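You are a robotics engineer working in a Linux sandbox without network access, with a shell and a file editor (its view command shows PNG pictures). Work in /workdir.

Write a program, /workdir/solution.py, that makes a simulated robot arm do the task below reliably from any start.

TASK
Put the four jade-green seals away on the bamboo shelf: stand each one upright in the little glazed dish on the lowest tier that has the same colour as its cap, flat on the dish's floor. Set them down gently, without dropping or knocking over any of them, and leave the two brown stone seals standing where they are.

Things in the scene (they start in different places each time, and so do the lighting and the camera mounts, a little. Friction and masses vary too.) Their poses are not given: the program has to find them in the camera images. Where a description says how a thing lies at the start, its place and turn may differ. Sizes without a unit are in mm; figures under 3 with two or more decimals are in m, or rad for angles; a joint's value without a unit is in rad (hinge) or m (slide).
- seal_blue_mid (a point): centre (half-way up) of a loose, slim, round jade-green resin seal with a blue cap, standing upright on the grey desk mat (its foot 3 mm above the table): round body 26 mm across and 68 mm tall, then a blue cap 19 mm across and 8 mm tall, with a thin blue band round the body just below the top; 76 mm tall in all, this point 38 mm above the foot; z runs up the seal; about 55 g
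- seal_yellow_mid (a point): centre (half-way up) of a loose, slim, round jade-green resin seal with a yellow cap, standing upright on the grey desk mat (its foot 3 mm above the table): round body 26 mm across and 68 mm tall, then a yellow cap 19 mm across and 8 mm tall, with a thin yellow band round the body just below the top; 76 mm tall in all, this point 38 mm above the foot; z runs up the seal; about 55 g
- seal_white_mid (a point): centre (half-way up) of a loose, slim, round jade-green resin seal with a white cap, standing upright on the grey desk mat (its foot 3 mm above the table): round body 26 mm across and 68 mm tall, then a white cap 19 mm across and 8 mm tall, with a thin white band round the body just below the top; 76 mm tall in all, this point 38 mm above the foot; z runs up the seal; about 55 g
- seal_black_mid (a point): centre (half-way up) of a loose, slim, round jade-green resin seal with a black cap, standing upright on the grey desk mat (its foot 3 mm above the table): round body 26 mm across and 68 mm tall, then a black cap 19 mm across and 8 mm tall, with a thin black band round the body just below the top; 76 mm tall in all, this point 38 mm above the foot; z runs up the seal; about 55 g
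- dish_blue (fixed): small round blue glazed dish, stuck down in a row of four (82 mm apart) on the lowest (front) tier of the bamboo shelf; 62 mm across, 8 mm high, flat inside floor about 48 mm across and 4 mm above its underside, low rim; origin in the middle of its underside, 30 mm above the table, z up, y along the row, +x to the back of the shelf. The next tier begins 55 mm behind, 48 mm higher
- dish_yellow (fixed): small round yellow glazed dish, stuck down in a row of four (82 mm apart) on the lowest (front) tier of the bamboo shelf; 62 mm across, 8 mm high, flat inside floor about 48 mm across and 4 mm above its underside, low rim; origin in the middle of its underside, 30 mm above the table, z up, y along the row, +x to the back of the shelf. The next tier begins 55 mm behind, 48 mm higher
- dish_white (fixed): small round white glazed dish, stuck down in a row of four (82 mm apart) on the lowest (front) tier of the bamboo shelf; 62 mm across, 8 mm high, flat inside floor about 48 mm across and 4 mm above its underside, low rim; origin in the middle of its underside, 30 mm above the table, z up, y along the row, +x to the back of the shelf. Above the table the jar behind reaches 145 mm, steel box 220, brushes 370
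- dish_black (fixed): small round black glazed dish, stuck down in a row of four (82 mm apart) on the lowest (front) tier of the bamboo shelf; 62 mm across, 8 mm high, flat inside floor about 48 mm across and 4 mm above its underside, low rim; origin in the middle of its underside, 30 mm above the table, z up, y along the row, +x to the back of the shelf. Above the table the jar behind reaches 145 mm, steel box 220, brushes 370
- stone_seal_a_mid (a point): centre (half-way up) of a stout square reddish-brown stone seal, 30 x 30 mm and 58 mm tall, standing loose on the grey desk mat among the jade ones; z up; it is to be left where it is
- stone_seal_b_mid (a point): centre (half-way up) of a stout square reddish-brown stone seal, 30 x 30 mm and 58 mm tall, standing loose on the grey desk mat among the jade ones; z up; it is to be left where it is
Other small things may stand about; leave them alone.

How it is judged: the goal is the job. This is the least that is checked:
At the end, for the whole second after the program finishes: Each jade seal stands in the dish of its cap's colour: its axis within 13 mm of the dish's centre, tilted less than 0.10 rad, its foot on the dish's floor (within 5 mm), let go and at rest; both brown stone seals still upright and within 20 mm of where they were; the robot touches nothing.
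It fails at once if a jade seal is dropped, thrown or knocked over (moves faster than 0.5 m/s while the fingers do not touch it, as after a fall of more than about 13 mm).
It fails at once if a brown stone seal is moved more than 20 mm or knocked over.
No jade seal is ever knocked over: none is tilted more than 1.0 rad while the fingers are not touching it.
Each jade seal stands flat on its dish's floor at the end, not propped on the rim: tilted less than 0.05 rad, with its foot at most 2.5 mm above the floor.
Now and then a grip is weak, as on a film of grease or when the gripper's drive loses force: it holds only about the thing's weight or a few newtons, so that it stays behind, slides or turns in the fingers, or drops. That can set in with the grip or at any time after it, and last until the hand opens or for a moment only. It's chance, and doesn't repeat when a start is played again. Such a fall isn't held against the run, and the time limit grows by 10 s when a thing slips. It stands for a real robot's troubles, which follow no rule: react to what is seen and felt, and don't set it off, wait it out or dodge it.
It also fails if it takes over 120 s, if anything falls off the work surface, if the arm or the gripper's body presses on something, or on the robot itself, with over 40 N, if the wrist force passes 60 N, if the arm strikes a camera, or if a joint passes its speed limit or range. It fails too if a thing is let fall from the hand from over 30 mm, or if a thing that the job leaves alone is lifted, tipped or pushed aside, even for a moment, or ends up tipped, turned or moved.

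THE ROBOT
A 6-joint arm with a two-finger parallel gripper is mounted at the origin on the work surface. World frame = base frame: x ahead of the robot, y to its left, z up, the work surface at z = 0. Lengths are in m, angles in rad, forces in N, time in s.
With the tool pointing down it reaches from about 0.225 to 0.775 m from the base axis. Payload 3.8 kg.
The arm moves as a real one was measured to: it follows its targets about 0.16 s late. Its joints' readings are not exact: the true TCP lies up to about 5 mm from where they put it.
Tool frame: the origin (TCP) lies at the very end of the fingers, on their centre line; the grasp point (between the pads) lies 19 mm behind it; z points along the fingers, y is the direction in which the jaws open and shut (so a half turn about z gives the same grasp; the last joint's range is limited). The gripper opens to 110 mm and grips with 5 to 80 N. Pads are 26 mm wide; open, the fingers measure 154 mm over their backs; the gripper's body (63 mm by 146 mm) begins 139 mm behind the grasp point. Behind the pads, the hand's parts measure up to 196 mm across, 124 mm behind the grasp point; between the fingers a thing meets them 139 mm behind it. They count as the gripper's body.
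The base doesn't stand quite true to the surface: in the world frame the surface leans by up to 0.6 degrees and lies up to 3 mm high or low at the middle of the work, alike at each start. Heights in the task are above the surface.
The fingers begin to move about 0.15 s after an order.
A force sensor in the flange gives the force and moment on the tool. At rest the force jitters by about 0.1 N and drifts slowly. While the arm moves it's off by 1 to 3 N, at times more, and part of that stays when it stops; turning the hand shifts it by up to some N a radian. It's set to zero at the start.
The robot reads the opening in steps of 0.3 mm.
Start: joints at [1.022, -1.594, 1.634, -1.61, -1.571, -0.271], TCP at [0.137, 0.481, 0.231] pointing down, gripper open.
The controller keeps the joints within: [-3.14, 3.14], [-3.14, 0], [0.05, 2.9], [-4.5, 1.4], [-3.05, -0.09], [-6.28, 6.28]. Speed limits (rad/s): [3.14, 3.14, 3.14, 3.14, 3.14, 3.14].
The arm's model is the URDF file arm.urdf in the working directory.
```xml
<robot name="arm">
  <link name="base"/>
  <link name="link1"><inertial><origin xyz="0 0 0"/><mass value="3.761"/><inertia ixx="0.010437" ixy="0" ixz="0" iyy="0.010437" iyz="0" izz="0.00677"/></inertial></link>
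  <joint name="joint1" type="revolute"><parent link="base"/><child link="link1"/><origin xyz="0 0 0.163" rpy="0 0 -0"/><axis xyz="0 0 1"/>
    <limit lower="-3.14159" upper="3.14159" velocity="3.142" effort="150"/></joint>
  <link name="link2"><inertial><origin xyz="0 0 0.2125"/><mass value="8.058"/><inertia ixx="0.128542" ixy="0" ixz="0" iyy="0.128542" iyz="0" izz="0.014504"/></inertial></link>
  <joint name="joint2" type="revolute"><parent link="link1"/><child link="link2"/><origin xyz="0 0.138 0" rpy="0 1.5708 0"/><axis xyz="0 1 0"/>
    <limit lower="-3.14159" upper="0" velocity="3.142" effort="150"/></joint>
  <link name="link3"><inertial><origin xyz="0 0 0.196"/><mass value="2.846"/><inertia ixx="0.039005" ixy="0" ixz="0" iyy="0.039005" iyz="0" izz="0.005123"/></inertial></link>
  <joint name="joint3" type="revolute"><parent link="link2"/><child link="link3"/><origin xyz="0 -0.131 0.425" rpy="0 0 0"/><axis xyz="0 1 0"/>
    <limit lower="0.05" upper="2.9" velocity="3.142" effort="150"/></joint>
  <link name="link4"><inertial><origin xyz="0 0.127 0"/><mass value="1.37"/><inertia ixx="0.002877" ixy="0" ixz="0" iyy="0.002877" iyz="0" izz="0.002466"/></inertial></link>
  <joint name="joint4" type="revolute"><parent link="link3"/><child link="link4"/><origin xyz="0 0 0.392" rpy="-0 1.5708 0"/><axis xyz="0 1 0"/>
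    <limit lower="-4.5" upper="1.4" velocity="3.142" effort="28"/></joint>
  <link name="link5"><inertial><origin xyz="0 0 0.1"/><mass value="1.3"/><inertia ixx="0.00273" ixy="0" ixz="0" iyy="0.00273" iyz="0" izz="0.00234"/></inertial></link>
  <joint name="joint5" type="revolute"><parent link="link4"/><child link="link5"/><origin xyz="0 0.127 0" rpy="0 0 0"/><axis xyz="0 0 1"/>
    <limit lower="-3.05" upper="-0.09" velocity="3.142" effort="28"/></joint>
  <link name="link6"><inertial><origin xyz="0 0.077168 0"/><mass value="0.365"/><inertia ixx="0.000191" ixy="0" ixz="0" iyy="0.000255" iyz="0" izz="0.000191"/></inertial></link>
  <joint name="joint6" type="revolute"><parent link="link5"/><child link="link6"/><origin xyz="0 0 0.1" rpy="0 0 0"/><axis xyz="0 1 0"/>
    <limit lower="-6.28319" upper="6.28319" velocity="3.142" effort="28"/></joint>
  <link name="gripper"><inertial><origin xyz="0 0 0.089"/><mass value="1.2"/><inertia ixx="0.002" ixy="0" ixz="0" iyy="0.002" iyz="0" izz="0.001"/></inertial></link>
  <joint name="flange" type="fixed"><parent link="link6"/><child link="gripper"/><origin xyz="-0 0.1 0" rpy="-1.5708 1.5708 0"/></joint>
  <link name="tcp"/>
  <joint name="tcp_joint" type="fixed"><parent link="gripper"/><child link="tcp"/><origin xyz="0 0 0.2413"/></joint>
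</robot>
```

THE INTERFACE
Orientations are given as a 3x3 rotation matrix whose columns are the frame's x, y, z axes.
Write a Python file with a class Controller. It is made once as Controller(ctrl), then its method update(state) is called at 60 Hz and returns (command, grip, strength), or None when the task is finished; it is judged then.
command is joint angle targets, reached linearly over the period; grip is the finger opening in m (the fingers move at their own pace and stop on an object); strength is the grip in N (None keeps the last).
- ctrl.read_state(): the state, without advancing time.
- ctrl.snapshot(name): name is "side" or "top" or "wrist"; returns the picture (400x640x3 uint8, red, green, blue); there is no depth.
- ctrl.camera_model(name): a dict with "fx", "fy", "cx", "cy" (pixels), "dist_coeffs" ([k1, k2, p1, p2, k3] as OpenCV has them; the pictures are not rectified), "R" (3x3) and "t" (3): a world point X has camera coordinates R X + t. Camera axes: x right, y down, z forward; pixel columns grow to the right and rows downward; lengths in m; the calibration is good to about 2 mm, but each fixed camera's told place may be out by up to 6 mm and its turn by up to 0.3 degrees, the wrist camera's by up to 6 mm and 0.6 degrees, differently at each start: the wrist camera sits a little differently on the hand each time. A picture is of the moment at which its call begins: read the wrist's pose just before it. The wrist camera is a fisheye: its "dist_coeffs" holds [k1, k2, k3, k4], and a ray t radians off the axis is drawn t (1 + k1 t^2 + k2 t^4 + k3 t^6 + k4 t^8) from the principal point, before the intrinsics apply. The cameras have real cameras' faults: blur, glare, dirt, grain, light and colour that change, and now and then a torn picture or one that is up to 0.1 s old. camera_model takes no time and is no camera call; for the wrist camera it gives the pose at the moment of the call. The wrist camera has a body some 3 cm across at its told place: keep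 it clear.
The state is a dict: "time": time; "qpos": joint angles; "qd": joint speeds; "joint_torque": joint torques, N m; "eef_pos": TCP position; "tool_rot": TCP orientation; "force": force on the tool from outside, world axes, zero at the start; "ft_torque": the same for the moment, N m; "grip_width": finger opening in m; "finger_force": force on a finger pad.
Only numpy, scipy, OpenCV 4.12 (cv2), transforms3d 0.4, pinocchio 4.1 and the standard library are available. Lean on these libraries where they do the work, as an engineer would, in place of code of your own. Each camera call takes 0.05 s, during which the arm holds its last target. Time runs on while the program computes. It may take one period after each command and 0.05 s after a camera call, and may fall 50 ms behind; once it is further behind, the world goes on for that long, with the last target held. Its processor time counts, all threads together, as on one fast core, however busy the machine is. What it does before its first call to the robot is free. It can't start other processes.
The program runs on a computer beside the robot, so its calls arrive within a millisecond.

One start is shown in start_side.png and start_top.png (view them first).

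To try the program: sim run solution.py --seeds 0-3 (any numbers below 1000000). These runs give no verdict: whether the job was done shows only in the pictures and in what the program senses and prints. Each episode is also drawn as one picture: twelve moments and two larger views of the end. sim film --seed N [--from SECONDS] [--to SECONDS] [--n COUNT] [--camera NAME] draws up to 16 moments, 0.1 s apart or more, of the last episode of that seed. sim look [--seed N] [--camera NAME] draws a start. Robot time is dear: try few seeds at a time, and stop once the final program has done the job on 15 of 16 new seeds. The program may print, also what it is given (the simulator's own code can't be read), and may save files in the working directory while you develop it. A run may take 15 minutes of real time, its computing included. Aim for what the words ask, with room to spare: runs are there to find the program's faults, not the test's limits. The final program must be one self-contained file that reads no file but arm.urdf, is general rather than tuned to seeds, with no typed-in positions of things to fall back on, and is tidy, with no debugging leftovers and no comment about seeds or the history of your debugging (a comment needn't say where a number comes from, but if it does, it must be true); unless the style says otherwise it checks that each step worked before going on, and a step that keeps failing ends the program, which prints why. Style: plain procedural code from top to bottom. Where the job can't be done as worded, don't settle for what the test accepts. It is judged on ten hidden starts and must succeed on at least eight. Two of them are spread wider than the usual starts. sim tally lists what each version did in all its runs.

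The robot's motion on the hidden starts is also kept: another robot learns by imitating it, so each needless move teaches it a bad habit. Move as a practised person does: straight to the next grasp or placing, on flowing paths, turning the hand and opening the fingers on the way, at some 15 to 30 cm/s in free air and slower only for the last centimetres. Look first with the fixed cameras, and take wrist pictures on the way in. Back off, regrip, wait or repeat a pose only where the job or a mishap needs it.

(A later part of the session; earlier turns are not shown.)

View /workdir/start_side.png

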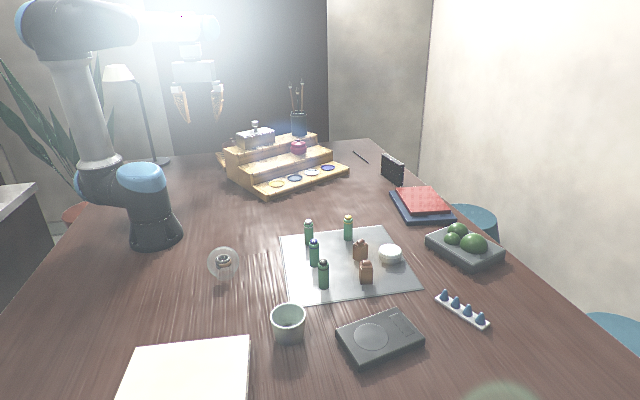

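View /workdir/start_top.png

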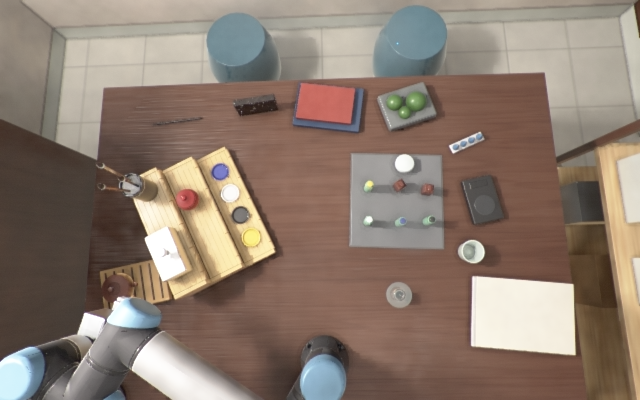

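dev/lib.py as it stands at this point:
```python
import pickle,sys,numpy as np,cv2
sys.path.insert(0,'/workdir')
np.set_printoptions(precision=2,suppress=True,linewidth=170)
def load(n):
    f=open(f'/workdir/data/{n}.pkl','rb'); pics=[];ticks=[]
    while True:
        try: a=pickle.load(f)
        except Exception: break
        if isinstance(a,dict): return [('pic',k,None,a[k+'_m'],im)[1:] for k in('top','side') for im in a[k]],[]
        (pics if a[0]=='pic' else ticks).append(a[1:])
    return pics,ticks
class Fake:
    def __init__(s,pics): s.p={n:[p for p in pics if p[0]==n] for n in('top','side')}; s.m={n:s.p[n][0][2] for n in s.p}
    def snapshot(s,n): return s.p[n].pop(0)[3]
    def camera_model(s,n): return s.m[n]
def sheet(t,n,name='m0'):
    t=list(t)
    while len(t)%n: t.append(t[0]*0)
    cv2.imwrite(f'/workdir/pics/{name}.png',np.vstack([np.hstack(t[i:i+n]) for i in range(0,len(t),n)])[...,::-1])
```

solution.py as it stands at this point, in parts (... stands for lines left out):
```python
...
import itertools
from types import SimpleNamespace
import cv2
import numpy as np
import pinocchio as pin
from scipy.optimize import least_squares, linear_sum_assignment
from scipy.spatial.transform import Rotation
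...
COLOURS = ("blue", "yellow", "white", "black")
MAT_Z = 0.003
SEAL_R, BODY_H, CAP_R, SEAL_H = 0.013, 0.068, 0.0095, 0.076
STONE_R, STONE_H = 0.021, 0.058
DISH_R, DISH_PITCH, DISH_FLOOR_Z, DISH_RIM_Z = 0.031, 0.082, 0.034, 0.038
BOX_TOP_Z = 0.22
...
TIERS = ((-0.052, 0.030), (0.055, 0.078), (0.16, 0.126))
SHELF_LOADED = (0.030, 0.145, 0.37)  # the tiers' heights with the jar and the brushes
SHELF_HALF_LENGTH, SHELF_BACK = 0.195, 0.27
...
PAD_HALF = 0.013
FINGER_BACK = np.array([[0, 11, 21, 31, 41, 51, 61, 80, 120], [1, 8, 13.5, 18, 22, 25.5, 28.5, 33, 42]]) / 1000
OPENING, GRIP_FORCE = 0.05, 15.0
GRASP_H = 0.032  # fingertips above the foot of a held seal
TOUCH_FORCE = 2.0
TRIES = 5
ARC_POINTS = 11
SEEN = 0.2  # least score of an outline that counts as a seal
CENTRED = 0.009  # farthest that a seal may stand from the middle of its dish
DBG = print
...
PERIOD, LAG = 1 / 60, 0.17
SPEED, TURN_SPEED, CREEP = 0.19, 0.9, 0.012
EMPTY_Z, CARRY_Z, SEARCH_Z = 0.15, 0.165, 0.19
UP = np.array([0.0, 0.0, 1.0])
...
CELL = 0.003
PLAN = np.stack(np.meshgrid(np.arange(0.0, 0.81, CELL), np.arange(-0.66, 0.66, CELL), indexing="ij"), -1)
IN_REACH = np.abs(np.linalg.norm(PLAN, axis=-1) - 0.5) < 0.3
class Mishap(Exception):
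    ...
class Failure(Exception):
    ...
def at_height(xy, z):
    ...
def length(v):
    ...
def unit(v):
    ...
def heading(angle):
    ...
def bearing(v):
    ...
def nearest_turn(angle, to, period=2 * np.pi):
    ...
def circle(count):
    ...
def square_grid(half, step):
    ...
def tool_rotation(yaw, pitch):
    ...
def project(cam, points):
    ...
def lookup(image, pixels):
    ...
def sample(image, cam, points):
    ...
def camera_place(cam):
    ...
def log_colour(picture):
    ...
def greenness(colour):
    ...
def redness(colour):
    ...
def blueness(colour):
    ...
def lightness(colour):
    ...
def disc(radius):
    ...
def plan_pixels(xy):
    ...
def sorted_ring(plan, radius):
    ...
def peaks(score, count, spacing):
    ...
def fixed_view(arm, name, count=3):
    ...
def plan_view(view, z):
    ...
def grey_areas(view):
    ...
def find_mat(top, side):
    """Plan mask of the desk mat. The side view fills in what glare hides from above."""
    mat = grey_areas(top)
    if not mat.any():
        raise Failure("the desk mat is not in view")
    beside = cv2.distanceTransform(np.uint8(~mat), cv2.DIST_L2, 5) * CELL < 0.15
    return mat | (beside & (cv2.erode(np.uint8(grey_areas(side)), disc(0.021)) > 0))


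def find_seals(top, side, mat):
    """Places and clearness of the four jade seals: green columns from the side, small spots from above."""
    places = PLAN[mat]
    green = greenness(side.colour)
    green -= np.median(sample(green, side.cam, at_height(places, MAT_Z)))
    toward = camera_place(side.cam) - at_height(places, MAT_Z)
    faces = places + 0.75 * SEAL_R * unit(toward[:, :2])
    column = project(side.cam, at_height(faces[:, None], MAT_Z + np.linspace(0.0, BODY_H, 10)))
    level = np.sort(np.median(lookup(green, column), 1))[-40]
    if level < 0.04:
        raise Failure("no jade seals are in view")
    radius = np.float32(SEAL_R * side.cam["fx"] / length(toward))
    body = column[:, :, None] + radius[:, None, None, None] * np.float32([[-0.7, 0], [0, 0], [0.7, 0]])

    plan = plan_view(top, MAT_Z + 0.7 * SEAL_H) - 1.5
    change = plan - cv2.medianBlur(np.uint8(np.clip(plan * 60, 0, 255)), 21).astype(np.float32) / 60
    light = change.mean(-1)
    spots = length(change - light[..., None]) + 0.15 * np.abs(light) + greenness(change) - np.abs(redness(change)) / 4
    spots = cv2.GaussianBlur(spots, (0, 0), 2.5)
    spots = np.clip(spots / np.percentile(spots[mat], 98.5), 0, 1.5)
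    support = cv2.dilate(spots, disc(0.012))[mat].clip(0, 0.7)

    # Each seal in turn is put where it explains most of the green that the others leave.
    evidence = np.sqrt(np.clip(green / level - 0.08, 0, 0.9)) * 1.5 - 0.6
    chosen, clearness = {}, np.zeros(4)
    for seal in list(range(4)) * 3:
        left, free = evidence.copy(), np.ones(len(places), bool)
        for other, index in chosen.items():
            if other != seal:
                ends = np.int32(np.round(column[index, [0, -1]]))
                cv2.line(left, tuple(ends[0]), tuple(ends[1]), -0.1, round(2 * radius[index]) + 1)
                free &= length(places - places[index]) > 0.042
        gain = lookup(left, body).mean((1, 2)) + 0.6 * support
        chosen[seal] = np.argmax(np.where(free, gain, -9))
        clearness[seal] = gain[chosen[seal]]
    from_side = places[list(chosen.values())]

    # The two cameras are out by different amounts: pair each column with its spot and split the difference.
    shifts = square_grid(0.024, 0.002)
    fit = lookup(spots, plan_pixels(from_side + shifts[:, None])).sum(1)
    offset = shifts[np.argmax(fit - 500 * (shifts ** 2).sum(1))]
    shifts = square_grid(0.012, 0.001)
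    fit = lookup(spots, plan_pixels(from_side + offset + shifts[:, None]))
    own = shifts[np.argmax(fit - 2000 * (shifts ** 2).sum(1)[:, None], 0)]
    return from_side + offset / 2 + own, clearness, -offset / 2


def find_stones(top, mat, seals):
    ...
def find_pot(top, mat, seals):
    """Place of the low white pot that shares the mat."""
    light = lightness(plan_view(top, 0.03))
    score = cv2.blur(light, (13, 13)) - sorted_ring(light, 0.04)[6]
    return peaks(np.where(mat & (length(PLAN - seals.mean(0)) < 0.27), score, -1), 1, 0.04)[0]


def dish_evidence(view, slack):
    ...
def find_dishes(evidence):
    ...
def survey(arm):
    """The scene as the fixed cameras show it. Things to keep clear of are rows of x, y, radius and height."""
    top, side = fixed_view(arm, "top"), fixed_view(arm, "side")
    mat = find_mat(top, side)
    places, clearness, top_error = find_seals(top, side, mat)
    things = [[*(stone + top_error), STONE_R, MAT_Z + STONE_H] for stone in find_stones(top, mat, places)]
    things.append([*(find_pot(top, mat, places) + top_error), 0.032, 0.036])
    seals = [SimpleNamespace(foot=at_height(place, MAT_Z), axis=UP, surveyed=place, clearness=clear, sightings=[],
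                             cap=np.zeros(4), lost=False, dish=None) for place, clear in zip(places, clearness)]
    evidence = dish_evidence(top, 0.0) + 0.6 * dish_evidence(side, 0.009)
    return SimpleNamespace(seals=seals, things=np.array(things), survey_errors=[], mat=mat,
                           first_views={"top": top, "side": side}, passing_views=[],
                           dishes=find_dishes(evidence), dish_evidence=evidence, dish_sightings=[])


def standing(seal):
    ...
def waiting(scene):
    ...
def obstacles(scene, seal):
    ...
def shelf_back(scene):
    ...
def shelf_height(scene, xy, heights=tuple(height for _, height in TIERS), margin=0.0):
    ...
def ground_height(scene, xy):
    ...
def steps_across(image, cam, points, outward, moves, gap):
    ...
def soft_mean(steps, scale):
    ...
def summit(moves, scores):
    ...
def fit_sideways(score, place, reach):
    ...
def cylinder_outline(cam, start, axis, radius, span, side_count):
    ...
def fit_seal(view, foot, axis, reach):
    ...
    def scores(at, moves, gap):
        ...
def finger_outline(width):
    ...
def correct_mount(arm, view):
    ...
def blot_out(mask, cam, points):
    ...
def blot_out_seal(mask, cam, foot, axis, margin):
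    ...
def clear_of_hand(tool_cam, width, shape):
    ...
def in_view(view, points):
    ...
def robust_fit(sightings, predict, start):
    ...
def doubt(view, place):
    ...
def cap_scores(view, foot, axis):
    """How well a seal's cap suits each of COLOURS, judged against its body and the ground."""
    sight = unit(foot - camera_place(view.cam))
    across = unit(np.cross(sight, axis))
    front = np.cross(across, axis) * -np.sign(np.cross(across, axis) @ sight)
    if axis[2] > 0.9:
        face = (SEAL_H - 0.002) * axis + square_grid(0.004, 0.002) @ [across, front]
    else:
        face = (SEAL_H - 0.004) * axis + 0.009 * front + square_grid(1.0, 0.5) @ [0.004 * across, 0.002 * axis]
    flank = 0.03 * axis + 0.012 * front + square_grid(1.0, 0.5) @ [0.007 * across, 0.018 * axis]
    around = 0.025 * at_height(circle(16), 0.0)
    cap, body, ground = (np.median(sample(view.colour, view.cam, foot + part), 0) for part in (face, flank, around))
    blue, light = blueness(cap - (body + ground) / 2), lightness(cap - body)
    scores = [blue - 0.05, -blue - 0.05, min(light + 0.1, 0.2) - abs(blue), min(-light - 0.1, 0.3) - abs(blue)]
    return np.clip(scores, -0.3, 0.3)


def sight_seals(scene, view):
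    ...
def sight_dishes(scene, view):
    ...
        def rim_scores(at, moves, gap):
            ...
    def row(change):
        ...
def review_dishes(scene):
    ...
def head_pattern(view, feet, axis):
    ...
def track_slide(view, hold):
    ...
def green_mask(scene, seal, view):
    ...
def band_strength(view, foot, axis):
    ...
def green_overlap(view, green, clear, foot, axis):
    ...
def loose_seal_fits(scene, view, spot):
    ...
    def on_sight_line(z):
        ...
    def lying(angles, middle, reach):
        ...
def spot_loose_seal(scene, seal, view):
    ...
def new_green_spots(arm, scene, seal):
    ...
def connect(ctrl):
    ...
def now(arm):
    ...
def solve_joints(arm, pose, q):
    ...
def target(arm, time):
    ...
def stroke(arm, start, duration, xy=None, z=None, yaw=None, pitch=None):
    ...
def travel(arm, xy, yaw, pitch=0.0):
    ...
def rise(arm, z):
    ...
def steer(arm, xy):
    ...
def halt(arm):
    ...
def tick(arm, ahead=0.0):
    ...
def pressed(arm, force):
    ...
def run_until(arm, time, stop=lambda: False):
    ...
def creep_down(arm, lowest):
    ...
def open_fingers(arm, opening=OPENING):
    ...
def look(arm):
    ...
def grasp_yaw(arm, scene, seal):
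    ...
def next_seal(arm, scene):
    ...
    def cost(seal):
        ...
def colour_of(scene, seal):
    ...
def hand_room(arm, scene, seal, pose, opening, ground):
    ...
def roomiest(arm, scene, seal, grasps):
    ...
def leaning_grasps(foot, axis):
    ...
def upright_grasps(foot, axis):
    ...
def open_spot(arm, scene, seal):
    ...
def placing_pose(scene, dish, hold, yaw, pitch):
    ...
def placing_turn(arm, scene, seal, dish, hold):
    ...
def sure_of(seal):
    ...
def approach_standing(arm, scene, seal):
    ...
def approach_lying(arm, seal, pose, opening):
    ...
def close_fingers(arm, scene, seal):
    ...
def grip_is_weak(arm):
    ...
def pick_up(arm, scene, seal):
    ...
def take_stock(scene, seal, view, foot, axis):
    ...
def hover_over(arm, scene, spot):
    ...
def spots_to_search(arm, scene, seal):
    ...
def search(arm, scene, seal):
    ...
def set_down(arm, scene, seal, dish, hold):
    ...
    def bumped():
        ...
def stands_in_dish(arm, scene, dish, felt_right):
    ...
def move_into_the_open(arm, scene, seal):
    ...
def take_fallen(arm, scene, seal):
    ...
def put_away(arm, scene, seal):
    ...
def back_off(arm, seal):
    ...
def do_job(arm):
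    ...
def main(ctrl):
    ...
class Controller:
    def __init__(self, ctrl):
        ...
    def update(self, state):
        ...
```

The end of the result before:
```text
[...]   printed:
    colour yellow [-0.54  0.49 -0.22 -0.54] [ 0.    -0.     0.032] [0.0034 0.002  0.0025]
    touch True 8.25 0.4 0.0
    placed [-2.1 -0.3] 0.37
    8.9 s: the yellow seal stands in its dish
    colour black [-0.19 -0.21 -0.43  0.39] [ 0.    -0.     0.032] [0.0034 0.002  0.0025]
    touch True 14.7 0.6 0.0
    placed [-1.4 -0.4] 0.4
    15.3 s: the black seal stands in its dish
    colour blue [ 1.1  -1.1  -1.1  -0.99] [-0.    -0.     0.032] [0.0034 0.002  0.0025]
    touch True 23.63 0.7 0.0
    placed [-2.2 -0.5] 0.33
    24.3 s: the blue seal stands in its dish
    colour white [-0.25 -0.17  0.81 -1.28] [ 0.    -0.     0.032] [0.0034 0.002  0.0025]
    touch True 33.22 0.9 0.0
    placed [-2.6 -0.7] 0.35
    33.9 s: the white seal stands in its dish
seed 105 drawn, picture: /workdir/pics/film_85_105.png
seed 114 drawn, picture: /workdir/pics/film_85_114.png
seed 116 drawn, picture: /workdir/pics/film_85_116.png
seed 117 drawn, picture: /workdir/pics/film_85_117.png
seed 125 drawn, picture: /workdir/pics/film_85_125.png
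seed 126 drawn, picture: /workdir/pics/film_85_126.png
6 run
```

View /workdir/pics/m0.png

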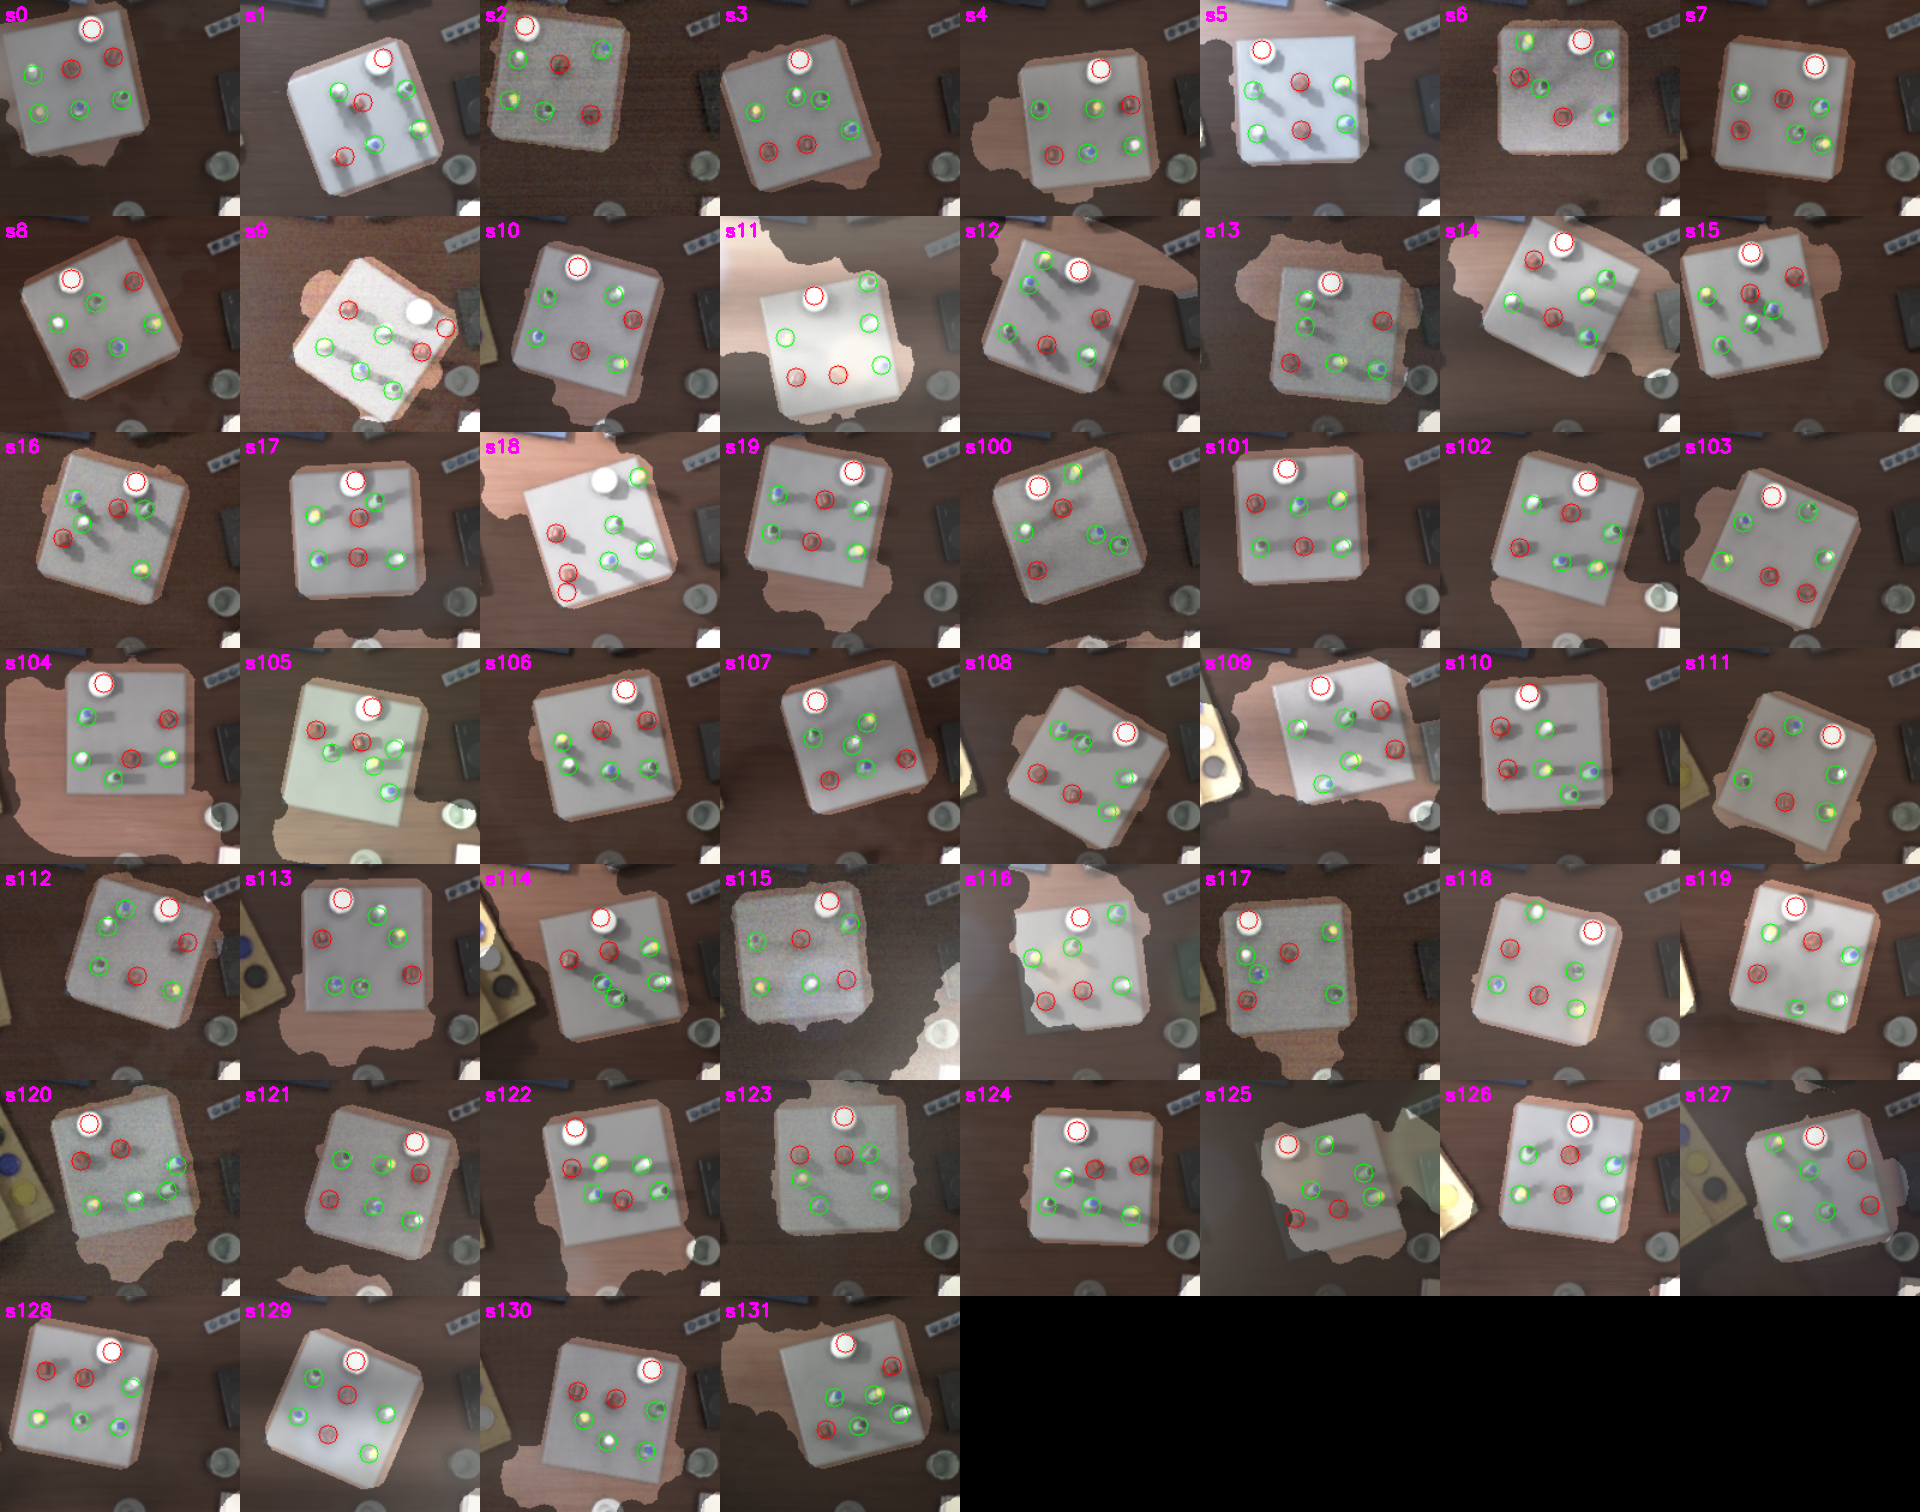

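```bash
cd /workdir; python - <<'E'
s=open('/workdir/solution.py').read()
def rep(a,b):
    global s
    assert a in s,a
    s=s.replace(a,b)
rep('''    """Places and clearness of the four jade seals: green columns from the side, small spots from above."""''',
'''    """The four jade seals' places as seen from above (small spots) and from the side (green columns), and how
    clear each is."""''')
rep('''    # The two cameras are out by different amounts: pair each column with its spot and split the difference.''','''    # The two cameras are out by different amounts: pair the columns with their spots, together and then singly.''')
rep("    return from_side + offset / 2 + own, clearness, -offset / 2\n",'''    return from_side + offset + own, from_side, clearness


def rough_cap_scores(view, places):
    """How well each cap in a fixed camera's picture suits each of COLOURS, judged against the other caps."""
    caps = project(view.cam, at_height(places, MAT_Z + SEAL_H - 0.002))
    colours = lookup(view.colour, caps[:, None] + np.float32(square_grid(1.0, 1.0))).mean(1)
    blue, light = blueness(colours), lightness(colours)
    blue, light = (blue - np.median(blue)) / (np.ptp(blue) + 0.03), (light - light.mean()) / (np.ptp(light) + 0.03)
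    return np.stack([blue, -blue, (light - np.abs(blue)) / 2, (-light - np.abs(blue)) / 2], 1)
''')
rep('''    places, clearness, top_error = find_seals(top, side, mat)
''','''    from_top, from_side, clearness = find_seals(top, side, mat)
    top_error = np.mean(from_side - from_top, 0) / 2
    places = from_top + top_error
    caps = 0.3 * (rough_cap_scores(top, from_top) + rough_cap_scores(side, from_side))
''')
rep('''clearness=clear, sightings=[],
                             cap=np.zeros(4), lost=False, dish=None) for place, clear in zip(places, clearness)]''','''clearness=clear, sightings=[],
                             cap=cap, lost=False, dish=None) for place, clear, cap in zip(places, clearness, caps)]''')
rep("sorted_ring(light, 0.04)[6]","sorted_ring(light, 0.04)[7]")
rep("* CELL < 0.15","* CELL < 0.13")
rep('''    blue, light = blueness(cap - (body + ground) / 2), lightness(cap - body)
''','''    gain = 0.17 / (0.03 + np.clip(-redness(body - ground), 0.04, 0.14))  # makes up for washed-out pictures
    blue, light = gain * blueness(cap - (body + ground) / 2), gain * lightness(cap - body)
''')
rep("scores = [blue - 0.05, -blue - 0.05, min(light + 0.1, 0.2) - abs(blue)","scores = [blue - 0.1, -blue - 0.1, min(light + 0.15, 0.2) - abs(blue)")
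open('/workdir/solution.py','w').write(s)
E
cat > dev/t9.py <<'E'
from lib import *
import solution as S
from solution import *
import os
S.DBG=lambda *a:0
for i in [*range(20),*range(100,132)]:
    pics,_=load(f's{i}'); arm=SimpleNamespace(ctrl=Fake(pics)); top,side=fixed_view(arm,'top'),fixed_view(arm,'side')
    a,b,c=find_seals(top,side,find_mat(top,side)); A,B=rough_cap_scores(top,a),rough_cap_scores(side,b)
    L=lambda M:''.join('BYWK'[k] for k in linear_sum_assignment(M,maximize=True)[1])
    o=''
    if os.path.exists(f'data/e{i}.pkl'):
        pics,ticks=load(f'e{i}'); sc=survey(SimpleNamespace(ctrl=Fake(pics))); W=np.zeros((4,4));n=np.zeros(4)
        P=np.array([s.foot for s in sc.seals])
        for nm,st,m,im in pics:
            if nm=='wrist' and .09<st['eef_pos'][2]<.15 and st['grip_width']>.04:
                k=length(P[:,:2]-st['eef_pos'][:2]).argmin()
                if length(P[k,:2]-st['eef_pos'][:2])<.025:
                    v=SimpleNamespace(colour=log_colour(im),cam=m); f,_=fit_seal(v,P[k],UP,.028); W[k]+=cap_scores(v,f,UP); n[k]+=1
        W/=np.maximum(n,1)[:,None]; o=''.join('BYWK'[k] for k in W.argmax(1)),np.diff(np.sort(W,1)[:,-2:])[:,0]
    if o or L(A)!=L(B): print(i,L(A),L(B),L(A+B),o)
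E
python dev/t9.py
```

```text
0 BKWY BKWY BKWY ('BKWY', array([0.49, 0.28, 0.22, 0.27]))
1 KYBW KYBW KYBW ('KYBW', array([0.39, 0.6 , 0.6 , 0.29]))
2 KBWY KBWY KBWY ('KBWY', array([0.32, 0.58, 0.24, 0.6 ]))
3 BKYW BKYW BKYW ('BKYW', array([0.55, 0.38, 0.6 , 0.29]))
5 YBKW YBKW YBKW ('YBKW', array([0.6 , 0.6 , 0.39, 0.28]))
6 KBYW KBYW KBYW ('KBYW', array([0.29, 0.6 , 0.56, 0.29]))
9 YBKW YBKW YBKW ('YBKW', array([0.56, 0.54, 0.3 , 0.27]))
11 KBYW KBYW KBYW ('KBYW', array([0.36, 0.6 , 0.6 , 0.29]))
13 BKWY BYWK BKWY ('BKWY', array([0.6 , 0.39, 0.3 , 0.53]))
15 KBWY KBWY KBWY ('KBWY', array([0.38, 0.33, 0.17, 0.53]))
102 KYBW KWBY KYBW 
105 YWKB YWKB YWKB ('YWKB', array([0.17, 0.28, 0.25, 0.6 ]))
109 BKWY BKYW BKWY 
114 BKYW BKYW BKYW ('BKYW', array([0.57, 0.34, 0.59, 0.24]))
116 YBKW YBKW YBKW ('YBKW', array([0.5 , 0.58, 0.38, 0.11]))
117 KYBW KYBW KYBW ('KYBW', array([0.36, 0.6 , 0.58, 0.28]))
122 KWYB BWYK KWYB 
125 KYBW KYBW KYBW ('KYBW', array([0.3 , 0.44, 0.56, 0.09]))
126 KYBW KYBW KYBW ('WYBW', array([0.11, 0.39, 0.58, 0.29]))
```

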